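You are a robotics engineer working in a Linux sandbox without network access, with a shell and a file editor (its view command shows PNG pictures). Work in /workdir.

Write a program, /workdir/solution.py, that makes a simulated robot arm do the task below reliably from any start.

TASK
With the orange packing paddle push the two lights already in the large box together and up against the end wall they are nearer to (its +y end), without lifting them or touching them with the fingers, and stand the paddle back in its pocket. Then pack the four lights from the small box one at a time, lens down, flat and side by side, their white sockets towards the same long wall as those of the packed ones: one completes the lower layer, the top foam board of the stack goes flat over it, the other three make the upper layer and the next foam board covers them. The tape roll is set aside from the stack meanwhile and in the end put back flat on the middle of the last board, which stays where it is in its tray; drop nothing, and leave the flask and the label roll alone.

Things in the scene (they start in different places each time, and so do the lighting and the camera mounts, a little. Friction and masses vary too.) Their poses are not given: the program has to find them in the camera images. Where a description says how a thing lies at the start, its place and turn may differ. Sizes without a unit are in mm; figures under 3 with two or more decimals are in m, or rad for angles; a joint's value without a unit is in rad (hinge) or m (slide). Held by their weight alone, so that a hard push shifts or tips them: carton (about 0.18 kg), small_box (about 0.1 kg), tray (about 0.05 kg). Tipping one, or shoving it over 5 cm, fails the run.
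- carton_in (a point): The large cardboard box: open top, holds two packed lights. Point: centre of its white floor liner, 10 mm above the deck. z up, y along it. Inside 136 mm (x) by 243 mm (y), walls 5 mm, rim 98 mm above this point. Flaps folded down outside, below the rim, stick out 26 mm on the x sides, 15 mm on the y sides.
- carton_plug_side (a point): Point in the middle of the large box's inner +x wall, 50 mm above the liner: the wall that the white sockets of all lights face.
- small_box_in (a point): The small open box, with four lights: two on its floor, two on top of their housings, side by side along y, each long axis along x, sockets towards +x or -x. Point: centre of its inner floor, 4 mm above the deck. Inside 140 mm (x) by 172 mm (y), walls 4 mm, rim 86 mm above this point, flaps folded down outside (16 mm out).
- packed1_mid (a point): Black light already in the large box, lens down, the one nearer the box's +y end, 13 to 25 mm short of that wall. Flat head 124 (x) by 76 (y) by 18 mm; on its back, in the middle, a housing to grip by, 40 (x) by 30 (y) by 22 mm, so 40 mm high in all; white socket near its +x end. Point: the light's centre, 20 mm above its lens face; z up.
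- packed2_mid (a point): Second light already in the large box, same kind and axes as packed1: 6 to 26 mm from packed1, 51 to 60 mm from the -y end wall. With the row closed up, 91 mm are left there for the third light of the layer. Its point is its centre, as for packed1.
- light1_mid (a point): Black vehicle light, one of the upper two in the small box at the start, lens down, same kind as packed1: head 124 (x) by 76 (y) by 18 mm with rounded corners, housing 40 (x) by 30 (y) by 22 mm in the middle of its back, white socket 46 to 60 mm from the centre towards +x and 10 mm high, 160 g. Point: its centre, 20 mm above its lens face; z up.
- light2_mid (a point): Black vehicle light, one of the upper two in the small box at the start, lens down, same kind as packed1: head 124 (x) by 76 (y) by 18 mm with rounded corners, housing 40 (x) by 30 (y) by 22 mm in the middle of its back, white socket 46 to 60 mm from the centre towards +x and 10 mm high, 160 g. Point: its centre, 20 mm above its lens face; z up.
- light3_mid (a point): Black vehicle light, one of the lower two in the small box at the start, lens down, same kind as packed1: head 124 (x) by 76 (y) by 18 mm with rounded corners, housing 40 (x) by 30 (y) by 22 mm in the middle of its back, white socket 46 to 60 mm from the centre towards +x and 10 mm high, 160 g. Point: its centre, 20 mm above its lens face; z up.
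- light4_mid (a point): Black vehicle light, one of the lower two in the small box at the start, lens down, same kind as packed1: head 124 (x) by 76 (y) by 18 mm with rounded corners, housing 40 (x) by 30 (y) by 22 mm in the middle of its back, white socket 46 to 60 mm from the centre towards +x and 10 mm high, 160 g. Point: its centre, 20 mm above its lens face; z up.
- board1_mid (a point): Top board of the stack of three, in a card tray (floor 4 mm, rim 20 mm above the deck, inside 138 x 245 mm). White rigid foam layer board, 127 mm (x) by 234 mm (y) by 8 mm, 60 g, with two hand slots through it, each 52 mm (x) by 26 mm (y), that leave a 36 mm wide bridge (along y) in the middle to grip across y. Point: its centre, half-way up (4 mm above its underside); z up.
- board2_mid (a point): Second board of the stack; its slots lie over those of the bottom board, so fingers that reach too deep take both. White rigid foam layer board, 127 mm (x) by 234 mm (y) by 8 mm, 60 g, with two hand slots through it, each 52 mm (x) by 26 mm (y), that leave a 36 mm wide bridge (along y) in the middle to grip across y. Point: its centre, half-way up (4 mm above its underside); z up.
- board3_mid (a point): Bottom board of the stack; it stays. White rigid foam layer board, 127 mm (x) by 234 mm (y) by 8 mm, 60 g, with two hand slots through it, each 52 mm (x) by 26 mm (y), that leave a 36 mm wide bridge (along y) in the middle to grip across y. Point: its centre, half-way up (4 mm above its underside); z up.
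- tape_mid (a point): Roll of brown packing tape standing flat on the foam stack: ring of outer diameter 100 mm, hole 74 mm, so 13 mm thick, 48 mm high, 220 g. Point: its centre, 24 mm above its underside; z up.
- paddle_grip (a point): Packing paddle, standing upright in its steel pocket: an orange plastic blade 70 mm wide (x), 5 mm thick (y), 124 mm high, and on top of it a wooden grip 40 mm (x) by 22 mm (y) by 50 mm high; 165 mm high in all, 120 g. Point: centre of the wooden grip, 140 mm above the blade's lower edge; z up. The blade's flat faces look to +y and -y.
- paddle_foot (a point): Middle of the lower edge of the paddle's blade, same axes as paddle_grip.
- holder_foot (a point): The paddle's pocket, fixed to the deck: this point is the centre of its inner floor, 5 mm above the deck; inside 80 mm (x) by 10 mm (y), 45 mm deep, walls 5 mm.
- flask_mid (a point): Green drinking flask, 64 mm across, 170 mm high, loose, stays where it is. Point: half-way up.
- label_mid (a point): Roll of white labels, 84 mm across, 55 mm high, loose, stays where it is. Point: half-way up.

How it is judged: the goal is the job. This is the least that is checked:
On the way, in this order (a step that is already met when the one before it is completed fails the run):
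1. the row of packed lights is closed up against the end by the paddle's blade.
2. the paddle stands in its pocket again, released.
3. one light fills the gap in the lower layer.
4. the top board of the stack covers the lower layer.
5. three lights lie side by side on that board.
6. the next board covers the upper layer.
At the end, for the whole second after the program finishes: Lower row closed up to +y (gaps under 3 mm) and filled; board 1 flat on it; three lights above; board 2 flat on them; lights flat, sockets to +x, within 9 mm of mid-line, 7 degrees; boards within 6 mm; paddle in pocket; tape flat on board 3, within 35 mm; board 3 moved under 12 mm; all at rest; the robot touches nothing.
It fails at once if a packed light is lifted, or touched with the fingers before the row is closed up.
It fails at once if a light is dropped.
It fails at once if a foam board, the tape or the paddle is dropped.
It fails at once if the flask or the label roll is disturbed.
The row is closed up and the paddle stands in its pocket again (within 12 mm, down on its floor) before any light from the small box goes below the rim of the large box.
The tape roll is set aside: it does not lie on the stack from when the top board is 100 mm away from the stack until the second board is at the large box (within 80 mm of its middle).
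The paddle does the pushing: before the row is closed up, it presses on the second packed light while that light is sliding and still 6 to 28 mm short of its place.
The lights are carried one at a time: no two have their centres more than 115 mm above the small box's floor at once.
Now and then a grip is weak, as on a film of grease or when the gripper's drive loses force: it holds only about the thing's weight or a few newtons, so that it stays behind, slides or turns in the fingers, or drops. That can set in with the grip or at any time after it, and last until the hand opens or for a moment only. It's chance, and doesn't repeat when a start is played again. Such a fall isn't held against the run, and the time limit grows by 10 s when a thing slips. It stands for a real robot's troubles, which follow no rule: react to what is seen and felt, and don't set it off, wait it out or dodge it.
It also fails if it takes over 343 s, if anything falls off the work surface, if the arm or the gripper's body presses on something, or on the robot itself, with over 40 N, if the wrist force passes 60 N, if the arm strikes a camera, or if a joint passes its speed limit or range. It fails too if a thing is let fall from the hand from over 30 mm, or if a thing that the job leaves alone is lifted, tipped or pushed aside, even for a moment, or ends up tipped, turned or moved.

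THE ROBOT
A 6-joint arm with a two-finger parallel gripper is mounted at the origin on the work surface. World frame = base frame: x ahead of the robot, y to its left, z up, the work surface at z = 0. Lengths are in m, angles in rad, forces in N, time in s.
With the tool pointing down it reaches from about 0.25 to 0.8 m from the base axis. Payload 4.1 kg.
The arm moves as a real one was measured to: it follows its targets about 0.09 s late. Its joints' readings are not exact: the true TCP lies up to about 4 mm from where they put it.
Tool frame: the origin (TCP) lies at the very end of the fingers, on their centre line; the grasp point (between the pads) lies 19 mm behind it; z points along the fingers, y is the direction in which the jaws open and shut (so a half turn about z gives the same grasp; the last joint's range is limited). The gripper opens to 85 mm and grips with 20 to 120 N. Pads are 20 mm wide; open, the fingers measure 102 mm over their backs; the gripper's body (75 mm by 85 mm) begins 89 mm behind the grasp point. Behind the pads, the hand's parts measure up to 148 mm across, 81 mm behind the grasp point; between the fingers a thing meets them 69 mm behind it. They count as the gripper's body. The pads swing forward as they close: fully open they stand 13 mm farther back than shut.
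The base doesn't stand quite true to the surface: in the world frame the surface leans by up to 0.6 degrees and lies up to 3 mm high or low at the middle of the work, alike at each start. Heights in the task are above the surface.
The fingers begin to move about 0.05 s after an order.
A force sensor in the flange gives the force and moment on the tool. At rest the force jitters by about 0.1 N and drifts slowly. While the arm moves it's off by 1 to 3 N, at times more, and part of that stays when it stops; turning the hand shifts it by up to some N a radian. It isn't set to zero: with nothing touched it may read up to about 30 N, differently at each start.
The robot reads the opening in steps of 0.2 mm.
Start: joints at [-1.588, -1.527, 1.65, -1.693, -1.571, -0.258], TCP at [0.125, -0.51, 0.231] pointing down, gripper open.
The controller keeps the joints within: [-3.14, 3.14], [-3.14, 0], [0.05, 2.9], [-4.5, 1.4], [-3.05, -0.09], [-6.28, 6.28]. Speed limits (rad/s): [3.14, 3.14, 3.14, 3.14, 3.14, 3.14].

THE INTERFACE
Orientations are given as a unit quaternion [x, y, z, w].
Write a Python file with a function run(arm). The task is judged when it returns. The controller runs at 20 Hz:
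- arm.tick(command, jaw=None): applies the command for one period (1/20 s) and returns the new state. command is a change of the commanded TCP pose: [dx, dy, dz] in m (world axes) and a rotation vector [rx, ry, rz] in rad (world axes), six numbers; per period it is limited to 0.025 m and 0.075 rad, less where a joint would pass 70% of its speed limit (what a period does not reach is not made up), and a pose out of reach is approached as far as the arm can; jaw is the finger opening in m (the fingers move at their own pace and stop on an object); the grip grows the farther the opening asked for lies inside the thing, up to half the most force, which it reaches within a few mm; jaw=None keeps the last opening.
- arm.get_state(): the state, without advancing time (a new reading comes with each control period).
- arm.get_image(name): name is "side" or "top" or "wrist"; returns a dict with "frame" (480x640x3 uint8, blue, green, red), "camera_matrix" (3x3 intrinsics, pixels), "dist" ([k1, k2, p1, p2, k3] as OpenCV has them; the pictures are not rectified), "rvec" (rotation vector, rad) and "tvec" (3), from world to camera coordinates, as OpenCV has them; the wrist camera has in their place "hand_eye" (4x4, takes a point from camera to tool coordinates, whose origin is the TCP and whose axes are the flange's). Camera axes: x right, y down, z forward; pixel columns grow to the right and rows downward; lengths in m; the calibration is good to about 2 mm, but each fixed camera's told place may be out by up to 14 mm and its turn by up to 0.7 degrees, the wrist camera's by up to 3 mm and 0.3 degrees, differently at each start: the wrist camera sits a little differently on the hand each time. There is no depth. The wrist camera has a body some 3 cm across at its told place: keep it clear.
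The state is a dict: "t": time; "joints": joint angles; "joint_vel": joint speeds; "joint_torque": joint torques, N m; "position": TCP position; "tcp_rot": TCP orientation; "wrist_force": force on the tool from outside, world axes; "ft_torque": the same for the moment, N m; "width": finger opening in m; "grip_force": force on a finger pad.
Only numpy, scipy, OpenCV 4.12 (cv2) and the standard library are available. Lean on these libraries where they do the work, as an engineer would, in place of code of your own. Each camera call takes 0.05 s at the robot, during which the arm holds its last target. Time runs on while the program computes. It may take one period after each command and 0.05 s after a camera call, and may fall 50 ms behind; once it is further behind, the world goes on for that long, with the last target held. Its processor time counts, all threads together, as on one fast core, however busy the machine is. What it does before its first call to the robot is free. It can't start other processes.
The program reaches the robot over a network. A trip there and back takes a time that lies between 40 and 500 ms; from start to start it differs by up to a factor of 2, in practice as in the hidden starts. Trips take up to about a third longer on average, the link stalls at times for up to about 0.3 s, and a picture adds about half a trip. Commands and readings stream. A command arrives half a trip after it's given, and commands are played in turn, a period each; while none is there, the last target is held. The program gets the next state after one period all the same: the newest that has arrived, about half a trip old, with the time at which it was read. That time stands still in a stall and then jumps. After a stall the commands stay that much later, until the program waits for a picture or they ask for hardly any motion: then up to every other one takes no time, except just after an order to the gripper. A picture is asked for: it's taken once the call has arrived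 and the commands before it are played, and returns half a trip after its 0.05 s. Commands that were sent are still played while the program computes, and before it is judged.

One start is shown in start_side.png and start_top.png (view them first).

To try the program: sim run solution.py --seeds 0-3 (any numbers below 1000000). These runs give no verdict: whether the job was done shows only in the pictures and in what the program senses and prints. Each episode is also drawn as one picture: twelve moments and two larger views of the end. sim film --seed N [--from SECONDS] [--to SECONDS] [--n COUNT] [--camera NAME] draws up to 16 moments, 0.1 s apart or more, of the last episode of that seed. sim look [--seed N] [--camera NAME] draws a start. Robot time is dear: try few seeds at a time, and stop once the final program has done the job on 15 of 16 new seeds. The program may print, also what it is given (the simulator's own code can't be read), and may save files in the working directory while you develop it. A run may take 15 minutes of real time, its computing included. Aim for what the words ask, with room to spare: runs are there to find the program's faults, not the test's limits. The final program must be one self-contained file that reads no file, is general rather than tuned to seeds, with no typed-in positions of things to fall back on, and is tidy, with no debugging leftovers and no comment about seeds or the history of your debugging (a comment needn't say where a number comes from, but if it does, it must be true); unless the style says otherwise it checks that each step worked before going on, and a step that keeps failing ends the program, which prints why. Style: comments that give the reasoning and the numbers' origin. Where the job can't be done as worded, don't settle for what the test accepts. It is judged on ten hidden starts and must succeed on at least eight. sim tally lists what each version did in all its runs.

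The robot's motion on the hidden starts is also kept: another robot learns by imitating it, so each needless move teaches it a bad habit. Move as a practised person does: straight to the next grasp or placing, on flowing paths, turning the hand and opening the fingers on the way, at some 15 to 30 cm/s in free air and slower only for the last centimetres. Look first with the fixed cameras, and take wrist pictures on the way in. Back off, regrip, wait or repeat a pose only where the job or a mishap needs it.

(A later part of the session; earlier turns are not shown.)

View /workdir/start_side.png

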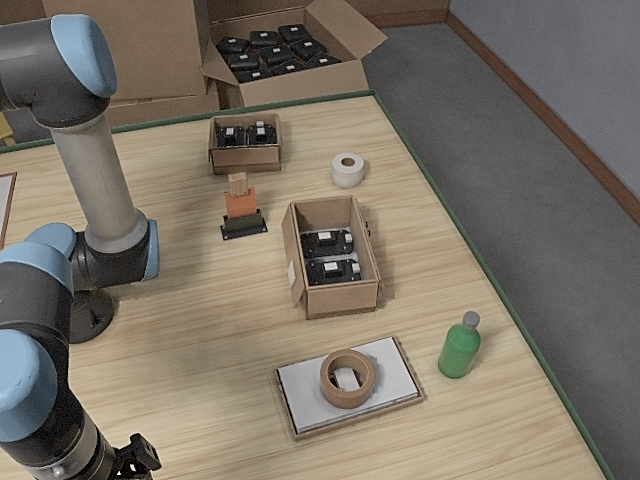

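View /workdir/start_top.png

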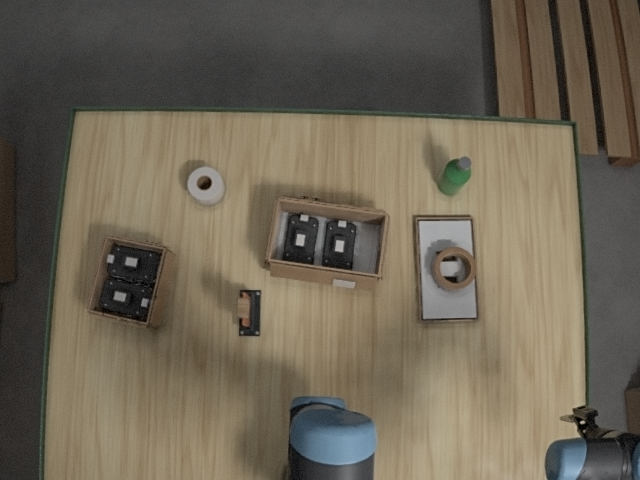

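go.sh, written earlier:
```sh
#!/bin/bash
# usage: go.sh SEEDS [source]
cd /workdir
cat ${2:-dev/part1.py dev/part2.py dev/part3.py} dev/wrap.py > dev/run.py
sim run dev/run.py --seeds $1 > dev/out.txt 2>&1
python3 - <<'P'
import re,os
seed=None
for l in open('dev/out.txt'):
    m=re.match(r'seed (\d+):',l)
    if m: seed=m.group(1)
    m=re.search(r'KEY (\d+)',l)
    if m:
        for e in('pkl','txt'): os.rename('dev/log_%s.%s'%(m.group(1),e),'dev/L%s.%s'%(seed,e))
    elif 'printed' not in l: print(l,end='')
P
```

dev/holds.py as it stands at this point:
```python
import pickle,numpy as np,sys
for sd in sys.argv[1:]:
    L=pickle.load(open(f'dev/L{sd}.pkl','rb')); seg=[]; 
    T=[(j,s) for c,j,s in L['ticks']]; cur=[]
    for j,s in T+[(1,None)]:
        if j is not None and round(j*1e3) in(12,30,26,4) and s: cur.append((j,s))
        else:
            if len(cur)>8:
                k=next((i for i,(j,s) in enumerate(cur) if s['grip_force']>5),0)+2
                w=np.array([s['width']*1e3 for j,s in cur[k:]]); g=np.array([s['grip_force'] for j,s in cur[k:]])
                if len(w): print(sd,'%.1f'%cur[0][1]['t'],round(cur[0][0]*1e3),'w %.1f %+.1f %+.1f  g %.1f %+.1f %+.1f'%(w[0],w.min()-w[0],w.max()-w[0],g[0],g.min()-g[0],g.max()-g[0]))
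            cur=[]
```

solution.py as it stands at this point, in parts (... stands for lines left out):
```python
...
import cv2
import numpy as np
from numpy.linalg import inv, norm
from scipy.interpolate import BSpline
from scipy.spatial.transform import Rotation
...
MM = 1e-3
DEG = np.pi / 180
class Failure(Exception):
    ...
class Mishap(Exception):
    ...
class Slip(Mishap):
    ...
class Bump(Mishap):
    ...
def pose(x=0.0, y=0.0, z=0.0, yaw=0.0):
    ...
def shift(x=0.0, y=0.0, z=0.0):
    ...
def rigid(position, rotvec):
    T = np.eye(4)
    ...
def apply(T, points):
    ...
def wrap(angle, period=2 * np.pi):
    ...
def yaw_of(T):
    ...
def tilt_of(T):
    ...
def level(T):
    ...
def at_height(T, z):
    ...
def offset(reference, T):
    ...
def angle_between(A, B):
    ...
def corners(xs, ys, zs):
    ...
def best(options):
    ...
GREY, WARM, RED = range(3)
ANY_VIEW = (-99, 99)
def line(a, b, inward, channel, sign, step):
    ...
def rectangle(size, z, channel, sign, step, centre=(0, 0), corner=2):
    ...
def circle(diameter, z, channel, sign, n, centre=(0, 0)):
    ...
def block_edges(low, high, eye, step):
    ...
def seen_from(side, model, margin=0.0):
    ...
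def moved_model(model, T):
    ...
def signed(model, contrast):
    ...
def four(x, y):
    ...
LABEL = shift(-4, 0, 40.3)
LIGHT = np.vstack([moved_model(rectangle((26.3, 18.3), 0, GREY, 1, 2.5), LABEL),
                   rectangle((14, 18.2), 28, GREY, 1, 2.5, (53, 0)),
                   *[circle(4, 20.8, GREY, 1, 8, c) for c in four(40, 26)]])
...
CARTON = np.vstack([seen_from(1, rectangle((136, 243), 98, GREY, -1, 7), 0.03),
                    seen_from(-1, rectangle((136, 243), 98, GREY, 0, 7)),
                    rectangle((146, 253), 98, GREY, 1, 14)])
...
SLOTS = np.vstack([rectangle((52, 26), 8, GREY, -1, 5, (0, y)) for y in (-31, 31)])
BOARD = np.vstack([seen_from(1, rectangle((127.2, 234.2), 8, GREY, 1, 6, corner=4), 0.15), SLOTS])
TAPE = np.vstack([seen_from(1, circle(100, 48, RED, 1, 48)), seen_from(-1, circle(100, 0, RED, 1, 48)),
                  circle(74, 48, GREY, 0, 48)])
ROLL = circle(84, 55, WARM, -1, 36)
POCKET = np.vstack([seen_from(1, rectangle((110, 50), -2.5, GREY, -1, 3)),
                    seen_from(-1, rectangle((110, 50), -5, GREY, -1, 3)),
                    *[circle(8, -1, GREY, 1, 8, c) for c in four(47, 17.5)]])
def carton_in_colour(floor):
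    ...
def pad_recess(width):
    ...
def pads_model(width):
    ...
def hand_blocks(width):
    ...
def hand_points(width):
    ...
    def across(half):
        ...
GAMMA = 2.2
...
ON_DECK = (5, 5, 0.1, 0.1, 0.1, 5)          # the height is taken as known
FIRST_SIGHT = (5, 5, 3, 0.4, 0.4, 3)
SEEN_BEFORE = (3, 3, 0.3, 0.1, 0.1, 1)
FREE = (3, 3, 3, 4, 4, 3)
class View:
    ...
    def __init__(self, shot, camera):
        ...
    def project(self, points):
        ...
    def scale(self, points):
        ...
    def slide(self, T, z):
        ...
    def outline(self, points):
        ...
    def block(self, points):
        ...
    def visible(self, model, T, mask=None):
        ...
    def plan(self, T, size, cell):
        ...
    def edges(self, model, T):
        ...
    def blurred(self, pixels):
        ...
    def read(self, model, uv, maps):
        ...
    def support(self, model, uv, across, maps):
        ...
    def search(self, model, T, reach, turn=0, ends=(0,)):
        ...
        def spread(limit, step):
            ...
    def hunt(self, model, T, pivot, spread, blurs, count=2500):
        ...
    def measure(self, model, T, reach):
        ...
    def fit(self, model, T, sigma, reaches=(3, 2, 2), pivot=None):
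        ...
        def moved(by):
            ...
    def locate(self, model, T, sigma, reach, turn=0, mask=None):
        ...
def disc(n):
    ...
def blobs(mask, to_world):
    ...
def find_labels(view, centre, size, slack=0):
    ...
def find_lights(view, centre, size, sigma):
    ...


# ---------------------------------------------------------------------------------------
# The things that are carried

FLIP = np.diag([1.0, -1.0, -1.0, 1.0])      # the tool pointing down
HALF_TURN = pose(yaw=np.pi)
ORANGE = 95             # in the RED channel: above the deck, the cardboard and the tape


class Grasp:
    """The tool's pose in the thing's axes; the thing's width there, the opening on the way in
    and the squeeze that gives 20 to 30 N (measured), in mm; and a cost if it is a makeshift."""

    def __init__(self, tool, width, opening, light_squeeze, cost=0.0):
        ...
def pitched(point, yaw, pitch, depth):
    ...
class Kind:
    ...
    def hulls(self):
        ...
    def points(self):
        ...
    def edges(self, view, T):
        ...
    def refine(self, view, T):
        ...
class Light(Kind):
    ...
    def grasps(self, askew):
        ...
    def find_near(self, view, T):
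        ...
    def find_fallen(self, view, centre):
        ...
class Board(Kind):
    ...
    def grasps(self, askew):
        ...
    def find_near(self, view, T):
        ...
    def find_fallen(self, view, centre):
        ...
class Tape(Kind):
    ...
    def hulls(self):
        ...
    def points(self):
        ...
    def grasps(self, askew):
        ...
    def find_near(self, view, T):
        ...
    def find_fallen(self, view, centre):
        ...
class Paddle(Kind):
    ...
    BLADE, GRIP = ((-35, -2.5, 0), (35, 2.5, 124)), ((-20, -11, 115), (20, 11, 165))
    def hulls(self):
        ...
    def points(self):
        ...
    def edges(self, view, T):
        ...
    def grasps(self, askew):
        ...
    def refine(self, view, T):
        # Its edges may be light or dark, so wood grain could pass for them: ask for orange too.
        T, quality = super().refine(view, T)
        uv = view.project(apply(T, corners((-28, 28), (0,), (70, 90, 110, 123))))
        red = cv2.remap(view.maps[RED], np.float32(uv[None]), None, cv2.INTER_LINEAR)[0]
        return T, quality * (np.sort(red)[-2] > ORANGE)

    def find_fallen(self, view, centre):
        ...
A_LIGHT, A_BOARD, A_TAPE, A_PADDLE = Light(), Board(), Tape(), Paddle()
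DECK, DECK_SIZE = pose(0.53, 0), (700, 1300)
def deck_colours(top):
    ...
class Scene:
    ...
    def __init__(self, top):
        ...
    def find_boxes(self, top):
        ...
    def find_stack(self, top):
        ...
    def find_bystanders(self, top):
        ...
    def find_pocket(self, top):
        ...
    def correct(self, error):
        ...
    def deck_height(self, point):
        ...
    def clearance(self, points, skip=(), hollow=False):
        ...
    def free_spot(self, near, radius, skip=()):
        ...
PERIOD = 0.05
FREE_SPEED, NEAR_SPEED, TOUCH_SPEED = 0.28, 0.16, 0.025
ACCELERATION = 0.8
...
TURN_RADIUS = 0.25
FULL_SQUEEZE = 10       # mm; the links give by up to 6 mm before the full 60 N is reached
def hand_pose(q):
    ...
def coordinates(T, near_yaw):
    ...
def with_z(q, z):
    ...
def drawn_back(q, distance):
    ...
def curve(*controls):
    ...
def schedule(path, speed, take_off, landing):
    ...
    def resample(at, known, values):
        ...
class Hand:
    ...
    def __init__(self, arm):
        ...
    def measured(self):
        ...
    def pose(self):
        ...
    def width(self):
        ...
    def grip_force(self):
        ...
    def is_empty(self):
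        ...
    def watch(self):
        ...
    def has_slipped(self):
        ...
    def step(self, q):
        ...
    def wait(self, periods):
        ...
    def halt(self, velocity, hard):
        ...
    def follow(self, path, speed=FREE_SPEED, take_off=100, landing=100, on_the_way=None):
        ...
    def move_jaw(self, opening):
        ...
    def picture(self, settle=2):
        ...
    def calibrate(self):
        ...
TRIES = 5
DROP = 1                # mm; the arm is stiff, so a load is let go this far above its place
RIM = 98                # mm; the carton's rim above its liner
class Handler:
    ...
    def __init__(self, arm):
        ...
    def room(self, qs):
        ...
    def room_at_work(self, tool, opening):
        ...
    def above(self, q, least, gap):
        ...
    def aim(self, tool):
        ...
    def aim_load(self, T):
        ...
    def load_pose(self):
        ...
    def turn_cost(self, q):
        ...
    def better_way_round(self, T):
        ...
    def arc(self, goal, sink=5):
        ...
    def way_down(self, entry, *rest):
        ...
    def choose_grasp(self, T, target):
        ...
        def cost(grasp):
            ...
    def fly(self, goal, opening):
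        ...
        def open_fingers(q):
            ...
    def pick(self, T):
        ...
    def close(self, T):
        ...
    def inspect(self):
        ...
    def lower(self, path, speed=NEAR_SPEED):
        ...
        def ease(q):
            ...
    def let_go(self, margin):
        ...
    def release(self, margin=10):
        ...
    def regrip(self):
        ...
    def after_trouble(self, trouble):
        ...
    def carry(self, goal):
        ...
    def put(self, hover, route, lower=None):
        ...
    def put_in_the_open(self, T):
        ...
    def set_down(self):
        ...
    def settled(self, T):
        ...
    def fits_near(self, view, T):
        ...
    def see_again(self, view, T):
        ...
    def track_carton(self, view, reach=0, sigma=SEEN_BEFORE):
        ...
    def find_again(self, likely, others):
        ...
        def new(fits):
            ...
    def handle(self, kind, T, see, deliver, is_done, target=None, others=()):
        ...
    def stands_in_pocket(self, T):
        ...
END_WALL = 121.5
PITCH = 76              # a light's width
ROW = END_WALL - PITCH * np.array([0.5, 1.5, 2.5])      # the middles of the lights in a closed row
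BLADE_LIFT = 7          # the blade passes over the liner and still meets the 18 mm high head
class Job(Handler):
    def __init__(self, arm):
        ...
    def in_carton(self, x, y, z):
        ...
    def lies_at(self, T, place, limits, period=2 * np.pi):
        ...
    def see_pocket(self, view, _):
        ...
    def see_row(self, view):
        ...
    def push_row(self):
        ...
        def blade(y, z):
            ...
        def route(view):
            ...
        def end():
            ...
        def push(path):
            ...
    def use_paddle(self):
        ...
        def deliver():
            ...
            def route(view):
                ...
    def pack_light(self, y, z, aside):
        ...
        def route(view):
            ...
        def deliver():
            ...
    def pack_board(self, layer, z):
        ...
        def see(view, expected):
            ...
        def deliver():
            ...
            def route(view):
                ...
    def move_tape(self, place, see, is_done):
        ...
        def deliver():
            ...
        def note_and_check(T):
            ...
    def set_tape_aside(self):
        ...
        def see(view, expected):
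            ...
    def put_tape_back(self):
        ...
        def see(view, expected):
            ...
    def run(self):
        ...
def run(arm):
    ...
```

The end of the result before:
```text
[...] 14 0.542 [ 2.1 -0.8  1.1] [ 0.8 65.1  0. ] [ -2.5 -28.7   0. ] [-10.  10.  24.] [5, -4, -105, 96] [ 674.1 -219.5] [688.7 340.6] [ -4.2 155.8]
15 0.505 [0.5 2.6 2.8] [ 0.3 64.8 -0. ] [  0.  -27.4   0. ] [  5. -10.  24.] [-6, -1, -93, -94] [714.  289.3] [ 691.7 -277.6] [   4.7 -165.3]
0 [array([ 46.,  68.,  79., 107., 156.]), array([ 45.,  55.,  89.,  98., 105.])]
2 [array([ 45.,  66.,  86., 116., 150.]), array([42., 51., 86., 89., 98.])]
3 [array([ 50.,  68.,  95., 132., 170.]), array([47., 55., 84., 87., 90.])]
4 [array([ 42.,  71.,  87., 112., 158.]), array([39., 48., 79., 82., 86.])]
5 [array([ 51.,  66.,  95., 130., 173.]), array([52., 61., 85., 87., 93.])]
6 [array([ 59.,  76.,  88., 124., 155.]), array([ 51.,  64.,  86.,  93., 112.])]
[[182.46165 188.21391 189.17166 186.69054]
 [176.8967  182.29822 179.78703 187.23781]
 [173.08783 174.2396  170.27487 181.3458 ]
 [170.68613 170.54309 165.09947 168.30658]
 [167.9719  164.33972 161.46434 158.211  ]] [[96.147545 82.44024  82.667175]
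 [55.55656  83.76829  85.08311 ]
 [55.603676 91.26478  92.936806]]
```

```bash
cd /workdir; sed -i 's/^ORANGE = 95  /ORANGE = 115 /; s/(np.sort(red)\[-2\] > ORANGE)/(red.max() > ORANGE)/' solution.py
cat > dev/fits.py <<'E'
import sys,pickle
exec(open('solution.py').read())
np.set_printoptions(precision=1,suppress=True,linewidth=200)
def name(m):
    z=m[:,2]*1e3
    if abs(m[:,1]).max()>.11 and z.max()>90: return 'carton'
    if z.max()>110: return 'paddle'
    if abs(z.max()-8)<.1: return 'board'
    if abs(z.max()-48)<.1: return 'tape'
    if z.max()<0: return 'pocket'
    return 'light'
for sd in sys.argv[1].split(','):
    L=pickle.load(open(f'dev/L{sd}.pkl','rb'))
    for i,cam,m,T0,T,q in L['fits']:
        if i>1 and len(m) and (len(sys.argv)<3 or name(m) in sys.argv[2]):
            d=inv(T0)@T; print(sd,'#%d'%i,name(m),len(m),d[:3,3]*1e3,cv2.Rodrigues(d[:3,:3])[0].ravel()/DEG,'%.2f'%q,T[:3,3]*1e3)
E
time dev/go.sh 0-3; cat dev/L[0-3].txt
```

```text
seed 0: stopped at 61.19 s: the force at the wrist passed 60 N (61.19 s, 0.93 s of it while the program computed)
  peaks (forces smoothed over 0.04 s; joint_speed as a share of its limit): {'wrist_N': 60.55, 'joint_speed': 0.52}
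seed 1: ran (99.12 s, 2.38 s of it while the program computed)
  peaks (forces smoothed over 0.04 s; joint_speed as a share of its limit): {'wrist_N': 55.86, 'joint_speed': 0.48}
seed 2: stopped at 72.15 s: the force at the wrist passed 60 N (72.15 s, 1.66 s of it while the program computed)
  peaks (forces smoothed over 0.04 s; joint_speed as a share of its limit): {'wrist_N': 60.05, 'joint_speed': 0.49}
seed 3: stopped at 20.77 s: the force at the wrist passed 60 N (20.77 s, 1.74 s of it while the program computed)
  peaks (forces smoothed over 0.04 s; joint_speed as a share of its limit): {'wrist_N': 61.49, 'joint_speed': 0.26}
seed 0 drawn, picture: /workdir/pics/film_32_0.png
seed 1 drawn, picture: /workdir/pics/film_32_1.png
seed 2 drawn, picture: /workdir/pics/film_32_2.png
seed 3 drawn, picture: /workdir/pics/film_32_3.png
4 run
   9.4 #4 gaps in the row: -0.1 and 0.1 mm
  13.4 #6 the paddle stands in its pocket
  21.1 #9 light: [-0.5 -0.4  0.2] mm and -0.1 degrees from its place, tilt 0.0
  28.7 #11 the tape is set aside
  36.1 #13 the board met something: lifting it to look again
  37.0 #14 the board has moved 4 mm and turned 19 degrees in the fingers
  40.8 #16 board: [0.  0.  0.5] mm and -0.1 degrees from its place, tilt 0.0
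  48.9 #19 light: [-0.9 -0.3  0.5] mm and 0.4 degrees from its place, tilt 0.0
  57.0 #22 light: [-0.5  0.5  0. ] mm and -0.1 degrees from its place, tilt 0.0
  61.0 #23 the light met something: lifting it to look again
   9.2 #4 gaps in the row: -0.1 and 0.1 mm
  14.1 #6 the paddle stands in its pocket
  22.4 #9 light: [-0.6 -0.1  0.1] mm and 0.1 degrees from its place, tilt 0.0
  29.0 #11 the tape is set aside
  36.4 #14 board: [0.4 0.7 0.9] mm and 0.1 degrees from its place, tilt 0.0
  45.6 #17 light: [-0.7 -0.5  0.3] mm and 0.1 degrees from its place, tilt 0.0
  54.6 #20 light: [-0.8 -0.7 -0.4] mm and 0.3 degrees from its place, tilt 0.0
  59.8 #22 the light has moved 10 mm and turned 0 degrees in the fingers
  59.8 #22 the light slipped on lifting: setting it back to grip it again
  61.0 #22 the light met something: lifting it to look again
  61.2 #22 the hand met something
  63.6 #23 found the light at [ 0.426 -0.297  0.004], tilted 0 degrees
  63.6 #23 light: [-174.5 -306.2  -54.3] mm and -99.8 degrees from its place, tilt 0.0
  66.6 #24 the light met something: lifting it to look again
  66.8 #24 the hand met something
  69.1 #25 found the light at [ 0.427 -0.298  0.004], tilted 0 degrees
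  69.1 #25 light: [-173.1 -307.9  -54.1] mm and -99.7 degrees from its place, tilt 0.0
  72.1 #26 the light met something: lifting it to look again
  72.4 #26 the hand met something
  74.9 #27 found the light at [ 0.428 -0.299  0.004], tilted 0 degrees
  74.9 #27 light: [-172.4 -309.2  -54.4] mm and -99.7 degrees from its place, tilt 0.0
  82.7 #30 light: [-0.6  0.8  0.1] mm and -0.1 degrees from its place, tilt 0.0
  90.7 #33 board: [0.3 0.8 1.1] mm and 0.1 degrees from its place, tilt 0.0
  97.1 #35 the tape lies 0.7 mm from the middle of the last board
  97.7 #35 done
   8.0 #3 the paddle has moved 3 mm and turned 0 degrees in the fingers
  10.5 #4 gaps in the row: 0.1 and -0.2 mm
  15.5 #6 the paddle stands in its pocket
  25.1 #9 light: [-0.7  0.2  1.3] mm and -0.0 degrees from its place, tilt 0.0
  30.6 #11 the tape has moved 5 mm and turned 1 degrees in the fingers
  30.6 #11 the tape slipped on lifting: setting it back to grip it again
  35.0 #13 the tape is set aside
  43.0 #15 the board met something: lifting it to look again
  43.8 #16 the board has moved 3 mm and turned 16 degrees in the fingers
  47.9 #18 board: [-0.2 -0.2  0.8] mm and 0.5 degrees from its place, tilt 0.0
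  56.0 #21 light: [-0.7 -0.   0.3] mm and 0.5 degrees from its place, tilt 0.0
  64.7 #24 light: [-1.5 -0.2  0.3] mm and -0.2 degrees from its place, tilt 0.0
  72.1 #26 the light met something: lifting it to look again
   9.7 #4 the paddle has moved 5 mm and turned 0 degrees in the fingers
   9.8 #4 gaps in the row: 0.0 and 0.0 mm
  12.1 #5 the paddle has moved 3 mm and turned 1 degrees in the fingers

real	4m54.237s
user	0m0.087s
sys	0m0.036s
```

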